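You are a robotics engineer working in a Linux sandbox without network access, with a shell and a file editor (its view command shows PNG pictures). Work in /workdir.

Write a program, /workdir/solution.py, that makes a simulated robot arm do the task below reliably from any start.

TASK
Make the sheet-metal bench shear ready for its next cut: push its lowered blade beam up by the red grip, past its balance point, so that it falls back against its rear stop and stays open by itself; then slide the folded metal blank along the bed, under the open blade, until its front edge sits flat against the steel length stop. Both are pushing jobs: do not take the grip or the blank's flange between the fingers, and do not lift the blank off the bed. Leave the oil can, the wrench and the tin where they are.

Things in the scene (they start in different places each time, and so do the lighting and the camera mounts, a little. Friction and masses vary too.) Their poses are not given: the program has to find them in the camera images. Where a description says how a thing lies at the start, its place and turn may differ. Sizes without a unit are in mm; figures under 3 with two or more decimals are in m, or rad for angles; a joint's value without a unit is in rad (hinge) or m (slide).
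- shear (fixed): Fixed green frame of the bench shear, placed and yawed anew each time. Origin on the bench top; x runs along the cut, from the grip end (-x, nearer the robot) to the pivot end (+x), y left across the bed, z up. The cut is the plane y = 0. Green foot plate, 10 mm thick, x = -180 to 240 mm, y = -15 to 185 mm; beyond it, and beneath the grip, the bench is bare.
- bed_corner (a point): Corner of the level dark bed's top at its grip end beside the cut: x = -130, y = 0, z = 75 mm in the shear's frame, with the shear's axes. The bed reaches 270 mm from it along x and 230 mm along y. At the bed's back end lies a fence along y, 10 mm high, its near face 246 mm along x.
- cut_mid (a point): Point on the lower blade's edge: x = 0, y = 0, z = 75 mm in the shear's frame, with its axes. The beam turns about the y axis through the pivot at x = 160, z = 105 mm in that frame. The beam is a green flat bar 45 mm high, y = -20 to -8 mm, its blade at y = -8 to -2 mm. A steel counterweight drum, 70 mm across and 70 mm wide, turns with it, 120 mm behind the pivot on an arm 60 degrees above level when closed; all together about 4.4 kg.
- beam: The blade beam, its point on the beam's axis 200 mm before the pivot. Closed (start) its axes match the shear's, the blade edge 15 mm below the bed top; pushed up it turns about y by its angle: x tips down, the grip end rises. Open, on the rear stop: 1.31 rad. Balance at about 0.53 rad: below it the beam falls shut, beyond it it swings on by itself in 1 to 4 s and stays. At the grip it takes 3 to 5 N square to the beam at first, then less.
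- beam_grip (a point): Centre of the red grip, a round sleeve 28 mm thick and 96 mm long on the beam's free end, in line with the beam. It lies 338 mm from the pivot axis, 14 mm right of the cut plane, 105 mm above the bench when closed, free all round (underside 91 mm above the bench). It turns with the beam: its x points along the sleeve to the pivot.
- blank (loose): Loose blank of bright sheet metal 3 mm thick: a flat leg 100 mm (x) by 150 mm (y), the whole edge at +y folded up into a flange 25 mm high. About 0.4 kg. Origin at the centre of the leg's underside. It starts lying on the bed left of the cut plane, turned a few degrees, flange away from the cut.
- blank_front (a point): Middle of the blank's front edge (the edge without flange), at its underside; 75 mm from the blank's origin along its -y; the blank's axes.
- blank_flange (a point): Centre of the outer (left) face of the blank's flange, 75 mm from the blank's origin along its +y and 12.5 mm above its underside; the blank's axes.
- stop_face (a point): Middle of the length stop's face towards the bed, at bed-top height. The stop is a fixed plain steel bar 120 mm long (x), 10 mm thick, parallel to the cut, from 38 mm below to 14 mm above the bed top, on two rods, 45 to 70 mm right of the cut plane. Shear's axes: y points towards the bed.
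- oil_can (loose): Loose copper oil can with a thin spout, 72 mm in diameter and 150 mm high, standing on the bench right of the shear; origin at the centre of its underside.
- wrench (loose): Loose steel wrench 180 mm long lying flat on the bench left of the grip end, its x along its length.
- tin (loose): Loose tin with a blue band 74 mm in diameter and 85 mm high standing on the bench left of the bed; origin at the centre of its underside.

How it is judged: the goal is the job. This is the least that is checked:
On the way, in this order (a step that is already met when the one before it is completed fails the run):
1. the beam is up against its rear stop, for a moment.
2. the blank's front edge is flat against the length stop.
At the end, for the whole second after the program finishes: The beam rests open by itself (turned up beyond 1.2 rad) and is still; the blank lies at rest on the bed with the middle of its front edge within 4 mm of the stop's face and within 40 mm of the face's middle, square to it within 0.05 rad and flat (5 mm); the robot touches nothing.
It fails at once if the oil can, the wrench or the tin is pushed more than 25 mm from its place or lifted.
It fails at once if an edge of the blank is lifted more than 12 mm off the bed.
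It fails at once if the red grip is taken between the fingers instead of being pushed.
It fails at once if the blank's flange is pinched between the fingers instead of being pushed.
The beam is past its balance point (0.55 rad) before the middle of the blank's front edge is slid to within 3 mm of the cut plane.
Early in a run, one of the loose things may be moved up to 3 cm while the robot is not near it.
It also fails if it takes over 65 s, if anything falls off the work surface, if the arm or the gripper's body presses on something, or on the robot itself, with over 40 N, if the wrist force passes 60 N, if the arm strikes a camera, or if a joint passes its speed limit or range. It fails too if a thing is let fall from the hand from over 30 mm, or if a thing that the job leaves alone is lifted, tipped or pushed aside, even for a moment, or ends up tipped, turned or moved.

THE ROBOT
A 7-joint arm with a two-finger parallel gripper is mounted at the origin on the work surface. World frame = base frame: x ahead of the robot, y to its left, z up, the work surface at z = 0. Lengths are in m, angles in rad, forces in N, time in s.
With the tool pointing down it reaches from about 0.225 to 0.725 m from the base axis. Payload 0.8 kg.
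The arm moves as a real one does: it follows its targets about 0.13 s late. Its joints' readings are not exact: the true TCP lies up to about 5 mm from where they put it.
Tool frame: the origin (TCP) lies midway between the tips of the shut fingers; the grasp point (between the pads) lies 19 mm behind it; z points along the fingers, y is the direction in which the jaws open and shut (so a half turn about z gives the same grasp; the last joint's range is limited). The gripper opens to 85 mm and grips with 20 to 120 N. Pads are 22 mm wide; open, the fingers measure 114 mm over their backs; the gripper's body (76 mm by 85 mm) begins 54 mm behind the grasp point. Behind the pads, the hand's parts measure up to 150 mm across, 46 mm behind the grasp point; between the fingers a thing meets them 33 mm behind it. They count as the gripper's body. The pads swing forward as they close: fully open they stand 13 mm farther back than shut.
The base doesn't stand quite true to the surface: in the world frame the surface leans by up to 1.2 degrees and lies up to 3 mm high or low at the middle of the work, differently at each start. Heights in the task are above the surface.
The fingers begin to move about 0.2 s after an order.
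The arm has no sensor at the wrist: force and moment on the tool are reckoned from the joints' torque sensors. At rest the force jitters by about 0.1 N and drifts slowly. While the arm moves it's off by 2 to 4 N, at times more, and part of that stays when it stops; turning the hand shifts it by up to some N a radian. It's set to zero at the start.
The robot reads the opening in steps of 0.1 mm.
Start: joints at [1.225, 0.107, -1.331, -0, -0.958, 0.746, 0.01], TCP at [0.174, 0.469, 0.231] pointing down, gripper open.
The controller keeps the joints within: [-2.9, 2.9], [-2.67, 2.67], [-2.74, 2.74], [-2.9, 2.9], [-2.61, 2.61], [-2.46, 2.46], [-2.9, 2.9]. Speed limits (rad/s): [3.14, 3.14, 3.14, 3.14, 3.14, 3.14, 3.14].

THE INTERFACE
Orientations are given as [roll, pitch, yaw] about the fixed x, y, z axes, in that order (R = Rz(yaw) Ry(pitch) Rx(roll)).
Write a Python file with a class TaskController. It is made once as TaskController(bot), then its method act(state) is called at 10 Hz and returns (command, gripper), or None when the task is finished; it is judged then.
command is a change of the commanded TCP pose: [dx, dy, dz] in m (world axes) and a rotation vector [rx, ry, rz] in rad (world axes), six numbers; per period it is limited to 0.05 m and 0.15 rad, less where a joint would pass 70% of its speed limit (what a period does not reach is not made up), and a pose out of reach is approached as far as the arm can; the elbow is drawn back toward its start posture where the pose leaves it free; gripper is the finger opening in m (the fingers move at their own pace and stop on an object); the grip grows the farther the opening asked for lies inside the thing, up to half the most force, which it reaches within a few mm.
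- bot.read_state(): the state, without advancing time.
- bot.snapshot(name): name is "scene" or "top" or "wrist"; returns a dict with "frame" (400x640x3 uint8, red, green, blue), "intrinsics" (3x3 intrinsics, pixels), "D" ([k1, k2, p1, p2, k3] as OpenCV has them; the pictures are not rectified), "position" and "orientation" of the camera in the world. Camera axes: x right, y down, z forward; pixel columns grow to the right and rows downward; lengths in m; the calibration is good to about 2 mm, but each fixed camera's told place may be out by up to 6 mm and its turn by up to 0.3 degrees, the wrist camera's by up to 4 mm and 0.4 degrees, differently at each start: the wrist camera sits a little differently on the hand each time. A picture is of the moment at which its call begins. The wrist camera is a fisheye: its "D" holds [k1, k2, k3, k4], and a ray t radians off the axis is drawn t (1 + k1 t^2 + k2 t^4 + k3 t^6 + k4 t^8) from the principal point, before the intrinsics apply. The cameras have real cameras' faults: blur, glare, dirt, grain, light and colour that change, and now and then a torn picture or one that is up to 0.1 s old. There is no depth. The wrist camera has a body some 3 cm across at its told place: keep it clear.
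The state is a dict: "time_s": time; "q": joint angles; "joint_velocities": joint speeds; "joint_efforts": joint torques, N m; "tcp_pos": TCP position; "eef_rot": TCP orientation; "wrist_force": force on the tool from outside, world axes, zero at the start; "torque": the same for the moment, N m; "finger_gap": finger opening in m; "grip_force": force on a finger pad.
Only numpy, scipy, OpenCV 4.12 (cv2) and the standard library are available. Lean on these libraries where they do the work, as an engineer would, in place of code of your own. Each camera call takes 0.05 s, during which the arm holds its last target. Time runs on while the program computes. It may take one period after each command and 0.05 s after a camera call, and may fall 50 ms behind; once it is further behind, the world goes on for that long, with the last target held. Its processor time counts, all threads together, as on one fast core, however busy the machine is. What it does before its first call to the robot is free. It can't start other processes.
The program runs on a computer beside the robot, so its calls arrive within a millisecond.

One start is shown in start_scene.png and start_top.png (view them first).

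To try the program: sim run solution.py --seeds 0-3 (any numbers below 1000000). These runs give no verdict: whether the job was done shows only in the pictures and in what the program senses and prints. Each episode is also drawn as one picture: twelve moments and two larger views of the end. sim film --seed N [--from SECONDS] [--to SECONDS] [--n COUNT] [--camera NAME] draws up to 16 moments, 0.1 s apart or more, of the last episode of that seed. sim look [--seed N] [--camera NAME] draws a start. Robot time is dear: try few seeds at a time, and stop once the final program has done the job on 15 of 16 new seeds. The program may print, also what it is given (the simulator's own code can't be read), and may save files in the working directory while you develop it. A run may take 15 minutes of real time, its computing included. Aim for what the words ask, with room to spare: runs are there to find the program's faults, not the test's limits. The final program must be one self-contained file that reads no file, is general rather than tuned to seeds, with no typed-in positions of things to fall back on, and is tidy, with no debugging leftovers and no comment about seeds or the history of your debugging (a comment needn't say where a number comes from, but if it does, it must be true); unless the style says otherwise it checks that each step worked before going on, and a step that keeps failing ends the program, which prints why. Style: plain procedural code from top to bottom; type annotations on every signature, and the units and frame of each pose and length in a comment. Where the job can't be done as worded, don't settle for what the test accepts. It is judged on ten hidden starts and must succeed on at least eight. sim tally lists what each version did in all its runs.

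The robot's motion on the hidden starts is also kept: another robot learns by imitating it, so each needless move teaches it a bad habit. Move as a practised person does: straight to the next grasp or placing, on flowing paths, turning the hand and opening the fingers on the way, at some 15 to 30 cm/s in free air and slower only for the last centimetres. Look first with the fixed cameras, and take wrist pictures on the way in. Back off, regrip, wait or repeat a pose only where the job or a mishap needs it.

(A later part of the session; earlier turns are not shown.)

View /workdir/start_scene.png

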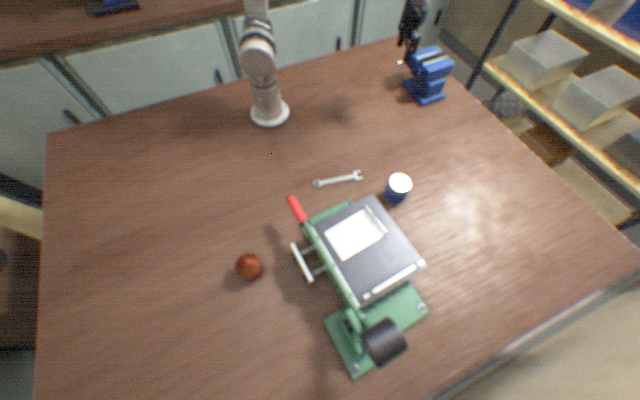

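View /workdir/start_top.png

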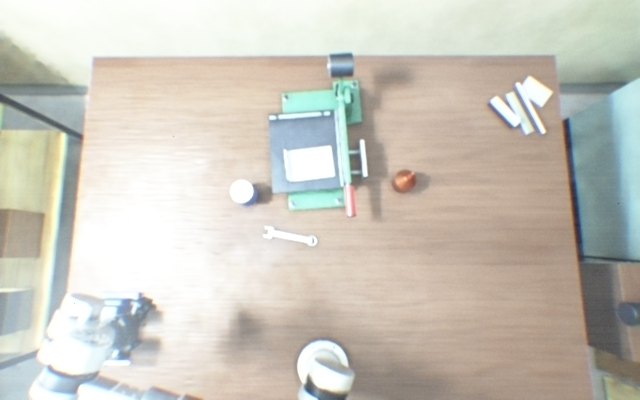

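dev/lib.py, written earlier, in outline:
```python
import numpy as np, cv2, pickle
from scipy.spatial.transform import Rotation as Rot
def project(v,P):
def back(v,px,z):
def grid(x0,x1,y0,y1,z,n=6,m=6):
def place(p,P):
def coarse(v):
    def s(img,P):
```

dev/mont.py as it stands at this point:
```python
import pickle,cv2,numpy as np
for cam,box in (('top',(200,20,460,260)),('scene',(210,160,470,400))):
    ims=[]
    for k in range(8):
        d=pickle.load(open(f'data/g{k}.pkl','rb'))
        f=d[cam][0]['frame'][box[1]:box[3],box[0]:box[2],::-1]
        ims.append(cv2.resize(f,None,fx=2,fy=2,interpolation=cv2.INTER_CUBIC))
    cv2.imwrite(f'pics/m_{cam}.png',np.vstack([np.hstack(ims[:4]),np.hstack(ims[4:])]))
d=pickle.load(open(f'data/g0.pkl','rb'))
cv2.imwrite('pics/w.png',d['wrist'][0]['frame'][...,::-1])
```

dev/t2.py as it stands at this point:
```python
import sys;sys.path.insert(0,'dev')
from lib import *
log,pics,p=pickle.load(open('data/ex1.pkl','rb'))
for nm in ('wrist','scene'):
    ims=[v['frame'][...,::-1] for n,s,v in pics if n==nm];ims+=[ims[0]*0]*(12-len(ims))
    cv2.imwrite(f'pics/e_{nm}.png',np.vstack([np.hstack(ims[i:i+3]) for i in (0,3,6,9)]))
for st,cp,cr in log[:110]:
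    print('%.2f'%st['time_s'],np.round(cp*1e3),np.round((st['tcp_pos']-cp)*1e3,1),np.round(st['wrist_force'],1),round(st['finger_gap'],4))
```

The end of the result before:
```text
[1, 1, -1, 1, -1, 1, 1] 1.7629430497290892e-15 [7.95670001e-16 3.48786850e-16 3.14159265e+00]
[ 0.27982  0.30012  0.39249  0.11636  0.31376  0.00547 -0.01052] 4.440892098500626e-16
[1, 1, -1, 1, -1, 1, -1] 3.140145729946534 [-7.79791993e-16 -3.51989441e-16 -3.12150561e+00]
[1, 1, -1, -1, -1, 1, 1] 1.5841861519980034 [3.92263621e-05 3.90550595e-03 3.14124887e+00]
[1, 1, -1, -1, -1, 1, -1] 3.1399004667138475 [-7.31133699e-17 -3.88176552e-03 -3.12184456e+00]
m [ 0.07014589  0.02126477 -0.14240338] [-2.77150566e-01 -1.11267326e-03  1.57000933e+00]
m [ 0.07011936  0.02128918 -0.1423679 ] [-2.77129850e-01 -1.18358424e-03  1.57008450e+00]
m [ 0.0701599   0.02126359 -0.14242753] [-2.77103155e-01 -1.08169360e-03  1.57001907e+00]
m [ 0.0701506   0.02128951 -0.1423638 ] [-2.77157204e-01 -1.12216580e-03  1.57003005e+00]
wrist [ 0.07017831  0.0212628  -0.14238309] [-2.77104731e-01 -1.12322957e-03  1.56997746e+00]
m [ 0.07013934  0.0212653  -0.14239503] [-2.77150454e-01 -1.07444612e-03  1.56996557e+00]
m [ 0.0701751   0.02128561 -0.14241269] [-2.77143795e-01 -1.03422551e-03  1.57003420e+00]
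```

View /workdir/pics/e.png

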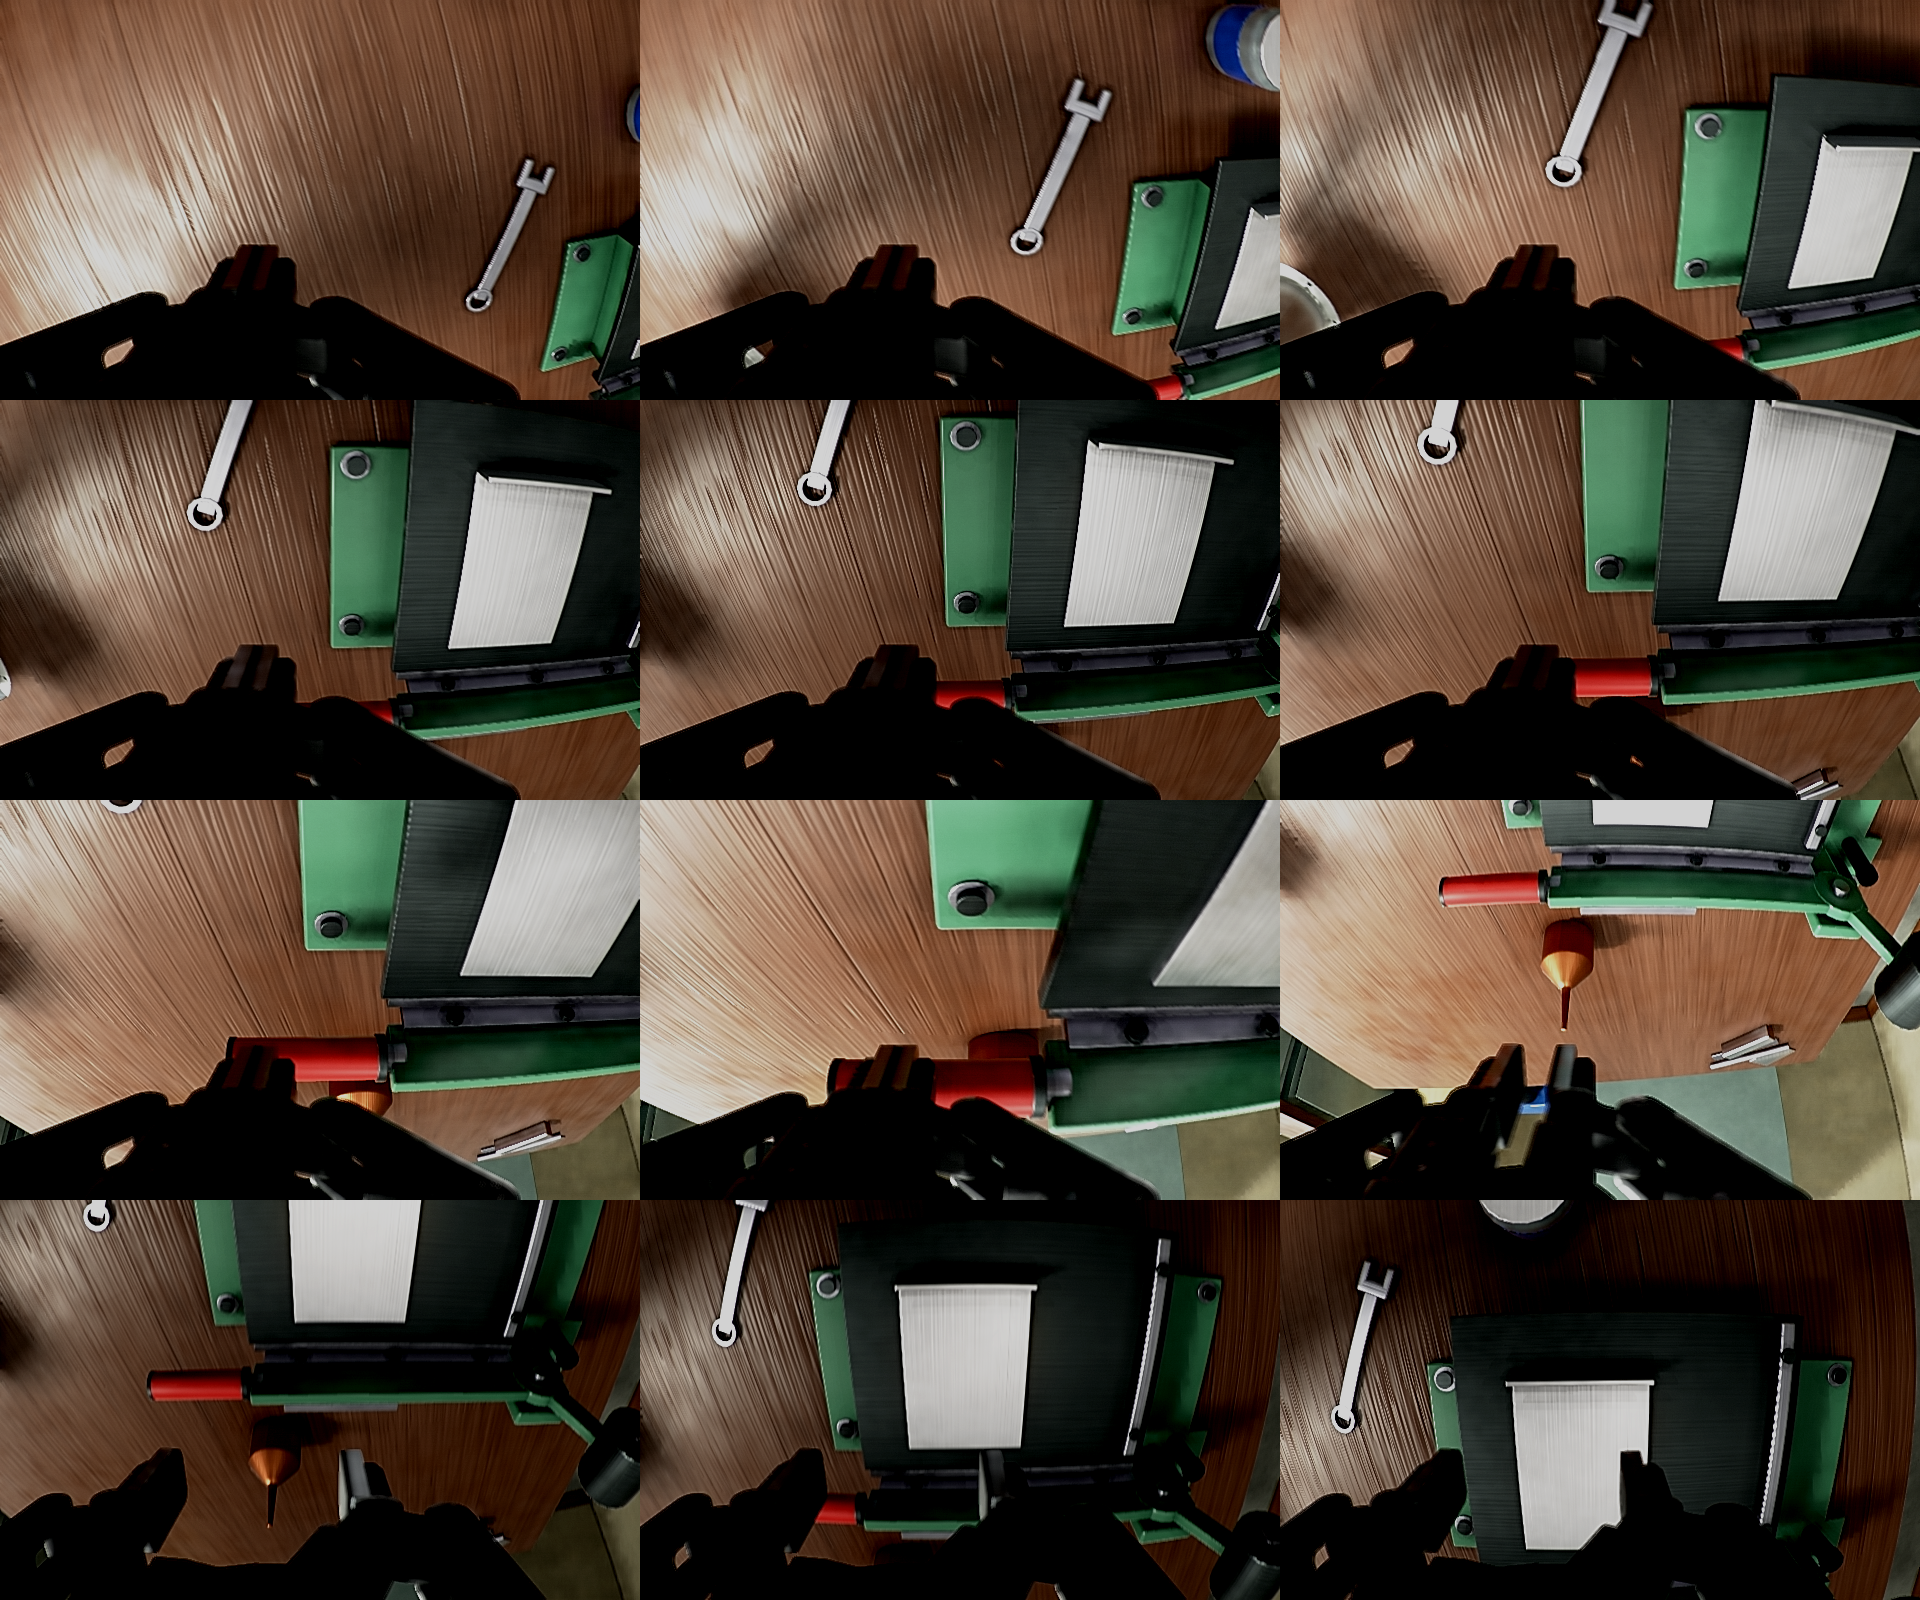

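```bash
cd /workdir; cat > dev/vis.py <<'E'
"""Open the bench shear by pushing its grip up, then push the blank against the length stop.

Lengths are in m, angles in rad, forces in N, times in s. A pose is a 4x4 matrix. Frames:
  world  the robot's base frame
  shear  origin on the bench, x along the cut toward the pivot, y left across the bed, z up
  blank  origin under the middle of its leg, y toward the flange
  stop   origin at the middle of the stop's face, at bed-top height, with the shear's axes
  tool   origin at the TCP, z along the fingers, y along the jaws, x toward the wrist camera
"""
from typing import Any, Callable, Generator

import cv2
import numpy as np
from numpy.typing import ArrayLike
from scipy.ndimage import gaussian_filter1d
from scipy.spatial.transform import Rotation

Array = np.ndarray
View = dict[str, Any]  # a snapshot; the camera's pose in it is in the world frame
Outline = tuple[Array, Array]  # points (m) on edges, and the unit vectors out across them

# The shear (m, shear frame).
PLATE_X, PLATE_Y, PLATE_TOP = (-0.180, 0.240), (-0.015, 0.185), 0.010
BED_X, BED_Y, BED_TOP = (-0.130, 0.140), (0.0, 0.230), 0.075
PIVOT = np.array([0.160, -0.014, 0.105])  # where the grip's axis meets the pivot axis
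GRIP_REACH, GRIP_LENGTH, GRIP_RADIUS = 0.338, 0.096, 0.014
STOP_RANGE_Y = (-0.070, -0.045)
OPEN_ANGLE = 1.31  # rad, the beam on its rear stop

# The blank (m, blank frame) and the stop (m, stop frame).
BLANK_HALF_X, BLANK_HALF_Y, SHEET, FLANGE_TOP = 0.050, 0.075, 0.003, 0.025
STOP_HALF_X, STOP_THICK, STOP_TOP = 0.060, 0.010, 0.014

# Weights on red, green and blue that make a thing lighter than what is around it.
GREEN = np.array([-1.0, 1.0, 0.0], np.float32)
BRIGHT = np.array([0.0, 0.5, 0.5], np.float32)


# ---------------------------------------------------------------- geometry

def pose(position: ArrayLike = (0, 0, 0), rotvec: ArrayLike = (0, 0, 0)) -> Array:
    """The pose with this position (m) and rotation vector (rad), both in the parent frame."""
    matrix = np.eye(4)
    matrix[:3, :3] = cv2.Rodrigues(np.asarray(rotvec, float))[0]
    matrix[:3, 3] = position
    return matrix


def rotvec_of(matrix: Array) -> Array:
    """The rotation vector (rad) of a pose or rotation matrix, in its parent frame."""
    return Rotation.from_matrix(matrix[:3, :3]).as_rotvec()


def apply(frame: Array, points: ArrayLike) -> Array:
    """Points (m) given in a frame, expressed in that frame's parent."""
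    return np.asarray(points) @ frame[:3, :3].T + frame[:3, 3]


def median_pose(poses: list[Array]) -> Array:
    """The median of poses that lie close together in one parent frame."""
    turns = [rotvec_of(np.linalg.inv(poses[0]) @ each) for each in poses]
    middle = poses[0] @ pose(rotvec=np.median(turns, axis=0))
    middle[:3, 3] = np.median([each[:3, 3] for each in poses], axis=0)
    return middle


def beam_pose(angle: float) -> Array:
    """The beam at an angle (rad), in the shear frame: origin at the pivot, grip along -x."""
    return pose(PIVOT, (0, angle, 0))


# ---------------------------------------------------------------- pictures

def camera_pose(view: View) -> Array:
    """The camera's pose in the world frame."""
    return pose(view["position"], Rotation.from_euler("xyz", view["orientation"]).as_rotvec())


def project(view: View, points: Array) -> Array:
    """Pixels of points (m) given in the camera's frame."""
    lens = cv2.fisheye if len(view["D"]) == 4 else cv2
    zero = np.zeros(3)
    pixels = lens.projectPoints(points.reshape(-1, 1, 3), zero, zero, view["intrinsics"], view["D"])
    return pixels[0].reshape(*points.shape[:-1], 2)


def sample(image: Array, pixels: Array) -> Array:
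    """The image's values at a 2-D array of pixels."""
    return cv2.remap(image, pixels.astype(np.float32), None, cv2.INTER_LINEAR,
                     borderMode=cv2.BORDER_REPLICATE)


def edge(start: ArrayLike, end: ArrayLike, outward: ArrayLike) -> Array:
    """Rows of [point, outward] every 6 mm of an edge (m, the thing's own frame)."""
    count = max(2, int(np.linalg.norm(np.subtract(end, start)) / 0.006))
    points = np.linspace(start, end, count + 2)[1:-1]
    return np.hstack([points, np.tile(outward, (count, 1))])


def hidden_by_bed(points: Array, eye: Array) -> Array:
    """Which points below the bed top it hides from the eye (m, shear frame)."""
    share = (BED_TOP - points[:, 2]) / (eye[2] - points[:, 2])
    x, y, _ = (points + share[:, None] * (eye - points)).T
    margin = 0.008
    return ((share > 0) & (x > BED_X[0] - margin) & (x < BED_X[1] + margin)
            & (y > BED_Y[0] - margin) & (y < BED_Y[1] + margin))


def plate_outline(eye: Array) -> Array:
    """The green foot plate's outline as seen from the eye (m, shear frame)."""
    (x0, x1), (y0, y1) = PLATE_X, PLATE_Y
    rows = np.vstack([edge((x0, y0, 0), (x0, y1, 0), (-1, 0, 0)),
                      edge((x1, 0.04, 0), (x1, y1, 0), (1, 0, 0)),
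                      edge((x0, y1, 0), (x1, y1, 0), (0, 1, 0)),
                      edge((x0, y0, 0), (BED_X[0], y0, 0), (0, -1, 0))])
    side_unseen = np.sum((eye - rows[:, :3]) * rows[:, 3:], axis=1) < 0
    rows[side_unseen, 2] = PLATE_TOP
    return rows[~hidden_by_bed(rows[:, :3], eye)]


def shear_outline(eye: Array) -> Array:
    """The plate and the shut beam's grip, whose edges face inward since it is red (m, shear frame)."""
    centre = apply(beam_pose(0.0), (-GRIP_REACH, 0, 0))
    along = np.array([0.45 * GRIP_LENGTH, 0, 0])
    across = np.cross(along, eye - centre)
    across /= np.linalg.norm(across)
    sides = [edge(centre + GRIP_RADIUS * side - along, centre + GRIP_RADIUS * side + along, -side)
             for side in (across, -across)]
    return np.vstack([plate_outline(eye), *sides])


def blank_outline(eye: Array) -> Array:
    """The blank's outline from any eye above it (m, blank frame)."""
    x, y = BLANK_HALF_X, BLANK_HALF_Y
    return np.vstack([edge((-x, -y, SHEET), (x, -y, SHEET), (0, -1, 0)),
                      edge((-x, y, FLANGE_TOP), (x, y, FLANGE_TOP), (0, 1, 0)),
                      edge((-x, -y, SHEET), (-x, y - 0.015, SHEET), (-1, 0, 0)),
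                      edge((x, -y, SHEET), (x, y - 0.015, SHEET), (1, 0, 0))])


def stop_outline(eye: Array) -> Array:
    """The outline of the stop's top from any eye above it (m, stop frame)."""
    x, y, z = STOP_HALF_X, -STOP_THICK, STOP_TOP
    ends = [edge((side * x, 0, z), (side * x, y, z), (side, 0, 0)) for side in (-1, 1, -1, 1)]
    return np.vstack([edge((-x, 0, z), (x, 0, z), (0, 1, 0)),
                      edge((-x, y, z), (x, y, z), (0, -1, 0)), *ends])


def edge_profiles(view: View, image: Array, placed: Array, outline: Callable[[Array], Array],
                  search: ArrayLike) -> tuple[Array, Array]:
    """Look across each edge point of a thing placed in the world frame.

    Returns how fast the image darkens outward at each whole pixel from the point, far enough
    for the search (m, rad: x, y, yaw in the thing's frame), and how many pixels outward the
    point goes per m and rad of the thing's six motions in its own frame.
    """
    in_camera = np.linalg.inv(camera_pose(view)) @ placed
    rows = outline(np.linalg.inv(in_camera)[:3, 3])
    points, outward = rows[:, :3], rows[:, 3:]
    step = 1e-4
    nudged = project(view, apply(in_camera, points + step * np.vstack([np.zeros(3), np.eye(3)])[:, None]))
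    pixels, per_metre = nudged[0], (nudged[1:] - nudged[0]) / step
    out_pixels = np.einsum("na,anp->np", outward, per_metre)
    lengthwise = np.einsum("na,anp->np", np.abs(outward[:, [0]]) * (0, 1, 0) + (1 - np.abs(outward[:, [0]])) * (1, 0, 0), per_metre)
    normal = lengthwise[:, ::-1] * (1, -1) / np.linalg.norm(lengthwise, axis=1, keepdims=True)
    normal *= np.sign(np.sum(normal * out_pixels, axis=1, keepdims=True))
    shift = np.einsum("np,anp->na", normal, per_metre)
    motion = np.hstack([shift, np.cross(points, shift)])
    seen = np.all((pixels > 4) & (pixels < np.array(image.shape[::-1]) - 5), axis=1)
    seen &= apply(in_camera, points)[:, 2] > 0.03
    if seen.sum() < 20:
        return np.zeros((0, 1)), motion[:0]
    reach = int(np.max(np.abs(motion[seen][:, [0, 1, 5]]) @ search)) + 5
    offsets = np.arange(-reach, reach + 1)[None, :, None]
    values = sample(image, pixels[seen, None] + offsets * normal[seen, None])
    return -np.gradient(values, axis=1), motion[seen]


def fit_outline(view: View, colour: Array, outline: Callable[[Array], Array], guess: Array,
                search: ArrayLike, doubt: ArrayLike) -> tuple[Array, float]:
    """Fit a thing's outline to a picture, from a guess of its pose in the world frame.

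    search: how far to look (m, rad: x, y, yaw); doubt: how far the guess may be out in each
    of the six motions (m, rad), both in the thing's frame. Returns the pose in the world frame
    and the share of the visible edge points that lie on an edge.
    """
    image = cv2.GaussianBlur(view["frame"].astype(np.float32) @ colour, (0, 0), 1.0)
    slopes, motion = edge_profiles(view, image, guess, outline, search)
    if not len(slopes):
        return guess, 0.0
    spacing = np.array([0.003, 0.003, 0.025])
    axes = [np.arange(-count, count + 1) * size for count, size in zip(np.int32(search / spacing), spacing)]
    trials = np.stack(np.meshgrid(*axes), axis=-1).reshape(-1, 3)
    blur = 0.5 * spacing[0] * np.linalg.norm(motion[:, :3], axis=1).mean()
    votes = gaussian_filter1d(np.sign(slopes) * np.sqrt(np.abs(slopes)), blur, axis=1)
    columns = (trials @ motion[:, [0, 1, 5]].T + slopes.shape[1] / 2).astype(np.int32)
    x, y, yaw = trials[votes[np.arange(len(votes)), columns].sum(axis=1).argmax()]
    change = np.array([x, y, 0, 0, 0, yaw])

    prior = np.diag(1 / np.square(doubt))
    for window in (0.005, 0.002, 0.0):
        slopes, motion = edge_profiles(view, image, guess @ pose(change[:3], change[3:]), outline, (window / 2, window / 2, 0))
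        if not len(slopes):
            return guess, 0.0
        rows, peak = np.arange(len(slopes)), slopes[:, 1:-1].argmax(axis=1) + 1
        before, top, after = (slopes[rows, peak + side] for side in (-1, 0, 1))
        clear = (top > max(1.0, 0.15 * np.percentile(top, 80))) & (top >= np.maximum(before, after))
        offset = peak - slopes.shape[1] // 2 + 0.5 * (after - before) / np.maximum(2 * top - before - after, 1e-3)
        update = np.zeros(6)
        for scale in (4.0, 2.0, 1.0, 1.0, 0.7, 0.7):
            weight = clear / (1 + np.square((offset - motion @ update) / scale)) / 4
            update = np.linalg.solve(motion.T * weight @ motion + prior, motion.T @ (weight * offset) - prior @ change)
        change += update
    agree = clear & (np.abs(offset - motion @ update) < 1.5)
    return guess @ pose(change[:3], change[3:]), float(agree.mean())
E
cat > dev/t3.py <<'E'
import sys,time;sys.path.insert(0,'dev')
import lib,pickle
from vis import *
np.set_printoptions(precision=1,suppress=True,linewidth=200)
def draw(im,v,T,ol,col,s=1):
    c=np.linalg.inv(camera_pose(v))@T
    for u in project(v,apply(c,ol(np.linalg.inv(c)[:3,3])[:,:3])):
        cv2.circle(im,tuple(np.int32(((u+.5)*s-.5)*16)),12,col,-1,cv2.LINE_AA,4)
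def fmt(T): return np.r_[T[:3,3],rotvec_of(T)]*1e3
inv=np.linalg.inv
if __name__=='__main__':
  out={'top':[],'scene':[]}
  for k in range(8):
    d=pickle.load(open(f'data/g{k}.pkl','rb'))
    sc,p=lib.coarse(d['top'][0]);G=pose((p[0],p[1],0),(0,0,p[2]))
    for cam in ('top','scene'):
      for v in d[cam][:1]:
        t=time.time()
        S,q=fit_outline(v,GREEN,shear_outline,G,(.024,.024,.1),(.03,.03,.002,.005,.005,.2));t=time.time()-t
        B,qb=fit_outline(v,BRIGHT,blank_outline,S@pose((-.03,.12,BED_TOP)),(.06,.05,.2),(.1,.1,1e-4,1e-4,1e-4,.3))
        P,qs=fit_outline(v,BRIGHT,stop_outline,S@pose((-.04,-.0575,BED_TOP)),(.03,.018,0),(.1,.1,1e-4,1e-4,1e-4,1e-4))
        print(k,cam.ljust(5),fmt(S),'%.2f %.3f'%(q,t),fmt(inv(S)@B)[[0,1,5]],'%.2f'%qb,fmt(inv(S)@P)[:2],'%.2f'%qs)
        im=cv2.resize(v['frame'][...,::-1],None,fx=3,fy=3,interpolation=cv2.INTER_CUBIC)
        draw(im,v,S,shear_outline,(0,255,255),3);draw(im,v,B,blank_outline,(0,0,255),3);draw(im,v,P,stop_outline,(255,0,0),3)
        c=np.int32(project(v,apply(inv(camera_pose(v))@S,[[0,.08,.05]]))[0]*3)
        out[cam].append(cv2.getRectSubPix(im,(480,520),tuple(map(float,c))))
        G=S
  for cam,ims in out.items(): cv2.imwrite(f'pics/o_{cam}.png',np.vstack([np.hstack(ims[:4]),np.hstack(ims[4:])]))
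  log,pics,p=pickle.load(open('data/ex1.pkl','rb'))
  d=pickle.load(open(f'data/g4.pkl','rb'));v=d['top'][0]
  G,q=fit_outline(v,GREEN,shear_outline,pose((p[0],p[1],0),(0,0,p[2])),(.024,.024,.1),(.03,.03,.002,.005,.005,.2))
  for n,s,v in pics:
    if n=='scene':continue
    t=time.time()
    S,q=fit_outline(v,GREEN,shear_outline,G,(.021,.021,.025),(.02,.02,.006,.01,.01,.03))
    B,qb=fit_outline(v,BRIGHT,blank_outline,S@pose((-.05,.11,BED_TOP)),(.036,.036,.15),(.1,.1,.01,1e-4,1e-4,.3));t=time.time()-t
    print('%.1f'%s['time_s'],n[0],apply(inv(G),s['tcp_pos'])*1e3,fmt(inv(G)@S),'%.2f'%q,fmt(inv(S)@B)[[0,1,2,5]],fmt(inv(G)@B)[[0,1,2,5]],'%.2f %.3f'%(qb,t))
E
OMP_NUM_THREADS=1 python3 dev/t3.py
```

View /workdir/pics/o_top.png

View /workdir/pics/o_scene.png

```text
0 top   [588.1 143.4  -0.4  -0.2   0.9 226. ] 0.91 0.027 [-42.1  97.6   6.9] 1.00 [-36.9 -60.1] 1.00
0 scene [592.  132.7  -0.5  -0.5   1.  216. ] 0.79 0.017 [-40.8  95.   45.3] 0.88 [-32.4 -61.2] 1.00
1 top   [ 671.  -116.7    0.8    1.3   -1.6   63.6] 0.97 0.015 [-38.9 100.4   0.8] 1.00 [-41.3 -59.5] 1.00
1 scene [ 672.  -112.2    0.3    1.4   -2.1   65.1] 0.98 0.016 [-38.3  98.7  -3.6] 1.00 [-41.8 -60.2] 1.00
2 top   [ 573.7 -189.5    0.5    1.1   -0.5 -151.5] 1.00 0.015 [-51.6 112.3 -65.1] 1.00 [-41.1 -52.5] 0.98
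2 scene [ 565.6 -187.    -0.1    0.8   -1.3 -156.5] 0.92 0.029 [-49.9 112.3 -48.7] 1.00 [-37.2 -51.4] 1.00
3 top   [ 660.2   20.7    0.6    0.8   -1.2 -194.4] 0.89 0.015 [-43.  117.1 -76.6] 1.00 [-39. -50.] 1.00
3 scene [ 644.7   20.1    1.1    1.    -0.6 -185.4] 0.67 0.017 [ -86.1  150.  -101.7] 0.47 [-33.8 -48.9] 0.85
4 top   [ 694.   -58.4   -0.3    0.2    1.1 -166.7] 0.92 0.024 [-33.4 109.2 -10.8] 1.00 [-39.  -60.2] 1.00
4 scene [ 694.8  -56.2    1.     1.6    2.2 -163.1] 0.98 0.023 [-32.5 110.5  -5.8] 1.00 [-38.8 -60.6] 1.00
5 top   [619.9 -46.1   0.1   0.9   0.3 -71.2] 0.93 0.022 [-57.8 118.7 -44.9] 1.00 [-40.1 -61.1] 1.00
5 scene [621.7 -48.    0.7   1.2   0.9 -67.4] 0.90 0.024 [-55.  144.8  -1.1] 0.46 [-37.8 -61.3] 1.00
6 top   [ 685.8 -183.3    0.3    0.8   -0.3  -18.3] 0.97 0.026 [-39.1 100.5  52.4] 1.00 [-39.8 -54.1] 1.00
6 scene [ 688.9 -180.9    1.1    1.2    0.3  -24.5] 0.93 0.024 [-36.4  99.9  46.3] 0.71 [-38.1 -54. ] 1.00
7 top   [685.2   2.8   0.7   1.3  -1.3 -92.6] 0.91 0.026 [-36.2 104.9 -45.3] 0.70 [-40.5 -49.3] 1.00
7 scene [683.1   6.1   1.7   2.2  -0.9 -97.7] 0.91 0.030 [-34.6 107.4 -36.9] 1.00 [-39.9 -50.6] 1.00
0.7 m [-594.7  426.5  225.7] [ 0.  0.  0.  0. -0. -0.] 0.00 [-50. 110.  75.  -0.] [-50. 110.  75.  -0.] 0.00 0.009
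1.1 m [-542.1  391.2  229.7] [ 9.4 -6.3 -3.3  3.6 -1.2  4.1] 0.96 [-50. 110.  75.   0.] [-41.2 103.2  72.    4.1] 0.00 0.016
1.6 m [-457.   328.7  228.4] [ 3.8  1.5  1.6  0.2  1.5 -2.7] 0.88 [-50. 110.  75.   0.] [-45.8 111.7  76.7  -2.7] 0.00 0.013
2.0 m [-359.8  254.7  224.5] [  7.6 -10.5  -6.8   3.5  -3.8  -6.4] 0.76 [-42.4 121.3  82.6   6. ] [-34.3 110.8  76.   -0.4] 1.00 0.023
2.5 m [-268.5  187.1  221.4] [ 5.2 -9.2 -5.7  3.6 -3.  -9.4] 0.69 [-37.9 118.3  80.1   7.8] [-31.9 109.1  74.7  -1.6] 1.00 0.034
2.9 m [-204.1  139.8  219.3] [ 3.9 -8.2 -6.5  1.3 -2.7 -8. ] 0.65 [-34.7 115.8  79.5   4. ] [-30.  107.8  73.1  -4.1] 1.00 0.025
3.4 m [-184.2  126.8  220.2] [ 4.2 -5.2  1.   2.   0.4 -3.3] 0.61 [-34.7 113.3  72.2   2.3] [-30.1 108.1  73.4  -1. ] 1.00 0.025
3.8 w [-183.6  126.4  220.6] [ 3.9 -6.1 -5.   0.8 -2.  -3.7] 0.64 [-34.1 113.9  78.    2.4] [-29.9 107.9  73.   -1.3] 1.00 0.027
4.2 m [-182.1  122.7  218.4] [ 4.  -6.8 -5.7  0.9 -2.4 -3.7] 0.64 [-33.9 114.3  78.5   2.7] [-29.7 107.6  72.7  -0.9] 1.00 0.029
4.7 m [-183.3  103.3  192.7] [ 4.6 -2.7 -0.9 -0.4 -1.2 -2.1] 0.70 [-34.3 109.5  73.4   4.3] [-29.5 106.9  72.4   2.2] 1.00 0.027
5.1 m [-183.6   76.4  161.6] [ 5.1 -2.1  0.2 -1.2 -1.6 -2.6] 0.72 [-34.1 107.5  72.    6.7] [-28.9 105.5  72.    4.1] 1.00 0.021
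5.6 m [-184.7   58.   141. ] [ 5.3 -2.2 -1.1  0.9  1.9 -0.5] 0.79 [-34.9 108.4  74.    5.4] [-29.4 106.2  73.1   4.9] 1.00 0.023
6.0 m [-184.2   56.4  140.9] [ 5.3 -2.9 -1.  -0.4 -0.2 -0.4] 0.71 [-34.2 108.5  73.7   3.5] [-28.8 105.7  72.6   3.1] 1.00 0.024
6.3 w [-184.4   56.3  140.6] [ 5.3 -2.8 -1.   0.5  0.5 -0.7] 0.77 [-34.5 108.9  73.9   4.3] [-29.1 106.1  73.    3.6] 1.00 0.024
6.7 m [-185.2   53.4  135.9] [ 5.3 -1.9 -1.2  0.8  2.7  0.7] 0.77 [-35.8 109.9  75.1   4.9] [-30.3 107.9  74.1   5.6] 1.00 0.023
7.1 m [-185.    34.2  115.2] [ 5.4 -1.9 -0.9  0.9  0.5 -0.7] 0.57 [-36.5 110.9  75.1   9.9] [-31.  109.   74.3   9.3] 1.00 0.025
7.6 m [-185.    21.5  100.9] [ 5.4 -1.2 -0.6 -0.2  0.7 -1.2] 0.51 [-36.9 111.   75.1   5.4] [-31.3 109.9  74.5   4.2] 1.00 0.025
8.0 m [-184.5   21.6  100.6] [ 5.5 -1.3 -0.6 -0.1 -0.3  0.3] 0.49 [-36.7 111.1  75.1   4.8] [-31.2 109.8  74.5   5.2] 1.00 0.022
8.2 w [-184.4   21.6  100.5] [ 5.4 -1.  -0.5 -0.1  0.3 -0.7] 0.49 [-37.  111.1  75.1   5.7] [-31.5 110.1  74.7   5. ] 1.00 0.024
8.6 m [-181.3   23.8  110.5] [ 5.4 -3.9 -1.7 -0.   1.1 -2.3] 0.52 [-35.  111.   75.1  -4. ] [-29.2 107.2  73.4  -6.3] 1.00 0.022
9.0 m [-155.2   45.   178.2] [ 5.9 -3.3  0.1 -1.  -0.2 -3.7] 0.96 [-34.9 110.3  74.5   1.9] [-28.7 107.2  74.5  -1.8] 1.00 0.024
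9.5 m [-120.1   73.5  267. ] [ 5.3 -6.3 -3.7  1.3 -1.6  3.9] 0.89 [-33.4 114.1  80.5  -2.8] [-28.7 107.6  76.9   1.1] 1.00 0.022
9.9 m [-97.7  93.2 324.5] [ 5.9 -5.6 -3.5 -0.1 -1.8  1.8] 0.86 [-50. 110.  75.  -0.] [-44.4 104.3  71.4   1.8] 0.00 0.015
10.4 m [-94.1  94.7 330.6] [ 5.8 -4.8 -3.3 -0.1 -1.5  3. ] 0.82 [-50. 110.  75.   0.] [-44.6 105.   71.6   3. ] 0.00 0.013
10.6 w [-94.1  95.  330.6] [ 5.7 -5.3 -3.4  0.  -1.8  0.9] 0.91 [-50. 110.  75.  -0.] [-44.5 104.6  71.5   0.9] 0.00 0.015
11.0 m [-92.6  98.9 324.4] [ 6.  -4.7 -3.6  0.8 -1.1  0.1] 0.92 [-34.9 111.6  77.9  -1.7] [-28.9 106.8  74.4  -1.6] 1.00 0.024
11.5 m [-75.8 121.1 296.2] [  3.5 -10.1  -7.4  -2.8   4.6  -6.4] 0.77 [-33.1 117.6  80.8  -2.5] [-28.5 108.   73.2  -8.9] 1.00 0.028
11.9 m [-53.7 150.4 259.2] [ 3.  -5.3 -6.6 -6.9 11.3 -4.6] 0.74 [-33.6 114.5  81.9  -4.2] [-29.1 109.9  74.9  -8.8] 1.00 0.028
12.4 m [-39.7 169.3 233.2] [ 2.2 -5.3 -7.8 -4.9  4.6 -2.3] 0.61 [-32.2 114.3  81.9  -3.8] [-29.4 109.5  73.7  -6.1] 0.78 0.028
12.8 m [-37.6 174.6 231.1] [ 2.  -5.2 -7.9 -4.6  3.2 -2.1] 0.62 [-31.9 114.1  81.1  -4. ] [-29.4 109.3  72.7  -6.1] 0.74 0.026
13.1 w [-38.2 174.5 230.8] [ 2.  -5.2 -7.9 -4.6  3.4 -2.5] 0.63 [-32.  114.1  81.   -3.7] [-29.4 109.3  72.7  -6.2] 0.74 0.027
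13.5 m [-36.5 178.  224.5] [ 1.9 -5.1 -7.5 -5.3  3.8 -3.3] 0.61 [-31.9 114.1  81.4  -1.7] [-29.3 109.6  73.4  -5. ] 0.72 0.029
13.9 m [-38.3 206.  173. ] [ 2.3 -6.4 -6.6 -3.9  1.3  2.5] 0.59 [-31.4 116.2  79.5  -6.2] [-29.3 110.   72.5  -3.7] 0.59 0.026
14.4 m [-38.4 224.1 139.8] [-4.3 -4.4 -0.2 -0.5  0.2  4.9] 0.54 [-23.4 116.5  74.9  -6.9] [-28.2 112.1  74.6  -2. ] 0.50 0.023
14.8 m [-37.1 224.3 140.6] [-4.4 -4.2 -0.2 -0.5  0.2  4.1] 0.54 [-23.3 116.5  74.9  -4.5] [-28.1 112.2  74.6  -0.4] 0.53 0.026
15.0 w [-37.1 224.1 140.5] [-4.4 -4.2 -0.2 -0.4  0.2  4.2] 0.54 [-23.3 116.5  74.9  -4.7] [-28.1 112.2  74.6  -0.5] 0.53 0.023
15.4 m [-37.3 222.5 140.1] [-4.4 -4.2 -0.2 -0.5  0.2  4.6] 0.54 [-23.2 116.6  74.9  -4.7] [-28.1 112.3  74.6  -0.1] 0.50 0.024
15.8 m [-37.3 197.1 140.9] [-4.5 -4.3 -0.3 -0.4  0.2  4.4] 0.49 [-23.8 115.4  73.   -6.6] [-28.9 111.   72.7  -2.2] 0.60 0.025
16.3 m [-37.8 160.5 140.9] [-4.8 -4.5 -0.3 -0.4  0.2  4.1] 0.47 [-23.9 114.4  72.2 -10.4] [-29.2 109.9  71.8  -6.3] 0.70 0.025
16.7 m [-38.3 123.5 140.9] [-5.1 -4.6 -0.4 -0.5  0.3  4.3] 0.47 [-23.6 113.9  72.  -12.6] [-29.2 109.2  71.5  -8.3] 0.78 0.028
17.2 m [-38.7  98.7 140.7] [ 1.2 -2.7 -7.7 -7.   1.5 -5. ] 0.74 [-31.  111.   79.3  -3.9] [-29.2 109.   70.9  -8.9] 0.91 0.029
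17.6 m [-39.2  94.5 140.4] [ 1.1 -2.5 -7.7 -7.4  1.5 -5. ] 0.75 [-30.9 110.9  79.6  -3.5] [-29.2 109.1  71.1  -8.5] 0.92 0.028
18.0 w [-39.5  94.1 140.2] [ 1.2 -2.6 -7.8 -7.1  1.5 -4.6] 0.75 [-31.  111.1  79.6  -3.4] [-29.1 109.1  71.1  -8. ] 0.92 0.029
18.4 m [-40.1  89.4 148.9] [ 1.1 -2.8 -7.8 -5.9  1.3 -5.2] 0.67 [-31.  111.1  79.2  -3.8] [-29.2 108.9  70.7  -8.9] 0.93 0.029
18.8 m [-38.4  62.9 210.9] [ 1.7 -3.6 -8.  -3.7  4.  -4.8] 0.72 [-31.7 111.8  80.   -3.1] [-29.2 108.7  71.7  -7.9] 1.00 0.026
19.3 m [-39.3  44.6 250.6] [ 2.9 -6.2 -8.9 -1.8  3.2  6.8] 0.72 [-31.7 114.7  81.  -15.3] [-29.3 108.5  72.   -8.5] 1.00 0.025
19.7 m [-39.7  44.5 250.8] [ 2.9 -6.  -9.1 -1.4  2.7  5.9] 0.75 [-31.7 114.5  81.  -15.1] [-29.2 108.5  71.8  -9.2] 1.00 0.026
19.9 w [-39.7  44.5 250.4] [ 2.9 -6.  -9.1 -2.2  2.6  6.3] 0.74 [-31.6 114.5  81.  -15. ] [-29.2 108.4  71.7  -8.7] 1.00 0.029
20.3 m [-40.9  44.2 250.9] [ 2.9 -6.4 -8.9 -1.8  2.8  5. ] 0.77 [-31.6 115.   81.  -16.5] [-29.  108.5  72.  -11.5] 1.00 0.026
20.7 m [-50.3  43.5 251.4] [ 1.7 -5.2 -8.8 -1.3  2.8 -7.7] 0.79 [-31.4 113.6  80.8  -5.5] [-28.6 108.7  71.9 -13.3] 1.00 0.026
21.2 m [-65.6  43.8 251.9] [ 5.1 -2.1 -2.6 -1.1 -0.7 -6. ] 0.78 [-33.5 110.6  74.4  -7.4] [-27.8 108.8  71.7 -13.4] 1.00 0.025
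21.6 m [-81.3  44.  252.2] [ 5.6 -1.6 -3.5 -0.2 -1.4 -4.4] 0.76 [-33.  110.   75.  -10.9] [-27.  108.5  71.4 -15.3] 1.00 0.027
22.1 m [-91.8  44.2 252.5] [ 7.4 -3.5 -0.4 -0.1 -0.1 -5.9] 0.70 [-34.6 111.8  71.6  -6.7] [-26.6 108.5  71.2 -12.6] 1.00 0.025
22.5 m [-94.5  45.  251.3] [ 8.  -2.8  0.7  2.1  0.4 -6.4] 0.65 [-35.3 111.4  69.9  -3.8] [-26.5 108.6  70.8 -10.2] 1.00 0.031
22.9 w [-94.9  45.1 250.9] [ 7.9 -3.   0.5  2.1  0.3 -7.3] 0.64 [-35.2 111.6  70.   -2.7] [-26.5 108.7  70.8  -9.9] 1.00 0.029
23.3 m [-95.3  46.4 249.6] [ 7.8 -3.4  0.2  1.4  0.2 -6.3] 0.64 [-34.9 111.7  70.7  -5.5] [-26.4 108.4  71.1 -11.8] 1.00 0.026
23.7 m [-95.1  55.4 249.5] [ 6.9 -1.5 -3.3 -0.5 -1.5 -4.3] 0.68 [-33.2 109.2  74.7  -8.9] [-25.9 107.9  71.4 -13.1] 1.00 0.026
24.2 m [-95.3  69.3 249.3] [  5.5  -4.1  -7.8  -1.2   1.1 -12.2] 0.74 [-32.6 110.7  79.4   0.5] [-25.7 107.1  71.5 -11.8] 1.00 0.027
24.6 m [-95.1  83.6 249.2] [ 6.1 -3.8 -8.2 -1.1  0.9 -7.3] 0.81 [-32.7 109.8  79.7  -2.5] [-25.7 106.4  71.4  -9.8] 1.00 0.027
25.1 m [-95.   93.3 249.1] [ 6.4 -4.5 -8.1 -0.6  1.4 -5.8] 0.81 [-33.1 110.2  79.4  -2.8] [-25.9 105.9  71.3  -8.7] 1.00 0.028
25.5 m [-94.2  95.  250.2] [ 6.7 -4.8 -7.8 -0.3  3.  -4.5] 0.82 [-33.3 110.5  78.8  -3.2] [-25.9 105.9  71.1  -7.7] 1.00 0.026
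25.9 w [-94.1  95.1 250.4] [ 6.7 -4.8 -7.7 -0.5  3.3 -4.7] 0.82 [-33.3 110.5  78.7  -3.1] [-25.9 105.9  71.1  -7.8] 1.00 0.024
26.3 m [-94.9  93.2 248. ] [ 6.8 -4.8 -7.4  0.7  4.4 -4.2] 0.83 [-33.7 110.4  79.3  -4.3] [-26.1 105.6  72.1  -8.6] 0.96 0.029
26.7 m [-112.5   80.3  225.7] [ 7.2 -5.2 -3.1  5.4 -0.1 -7.4] 0.80 [-34.3 110.5  75.9   0.9] [-26.3 105.1  73.4  -6.5] 0.64 0.029
27.2 m [-137.4   60.7  193.5] [ 7.4 -6.6 -3.9  3.7 -1.7 -6.5] 0.56 [-34.3 111.8  78.2   3.2] [-26.3 105.1  74.7  -3.3] 0.63 0.026
27.6 m [-163.1   40.6  158.1] [ 8.1 -5.4 -1.4 -1.  -0.7 -3.3] 0.60 [-34.9 110.6  77.5   0. ] [-26.5 105.4  76.   -3.2] 0.63 0.023
28.1 m [-181.7   24.4  133.6] [ -6.  -11.1  -0.3  -0.7  -0.8  -7.6] 0.35 [-48.9  86.3  75.1  11.5] [-54.3  75.6  74.7   3.9] 0.58 0.022
28.5 m [-184.7   21.2  130.8] [-9.2 -5.7 -2.7  0.3 -1.1  4. ] 0.32 [-17.7  81.8  75.3   4.2] [-27.3  76.   72.6   8.2] 0.54 0.025
28.9 w [-185.1   21.1  130.5] [ -9.3 -12.2  -8.8   0.7  -4.3   1.6] 0.14 [-37.8  85.8  75.2   1.3] [-47.5  73.5  66.2   2.9] 0.54 0.024
```

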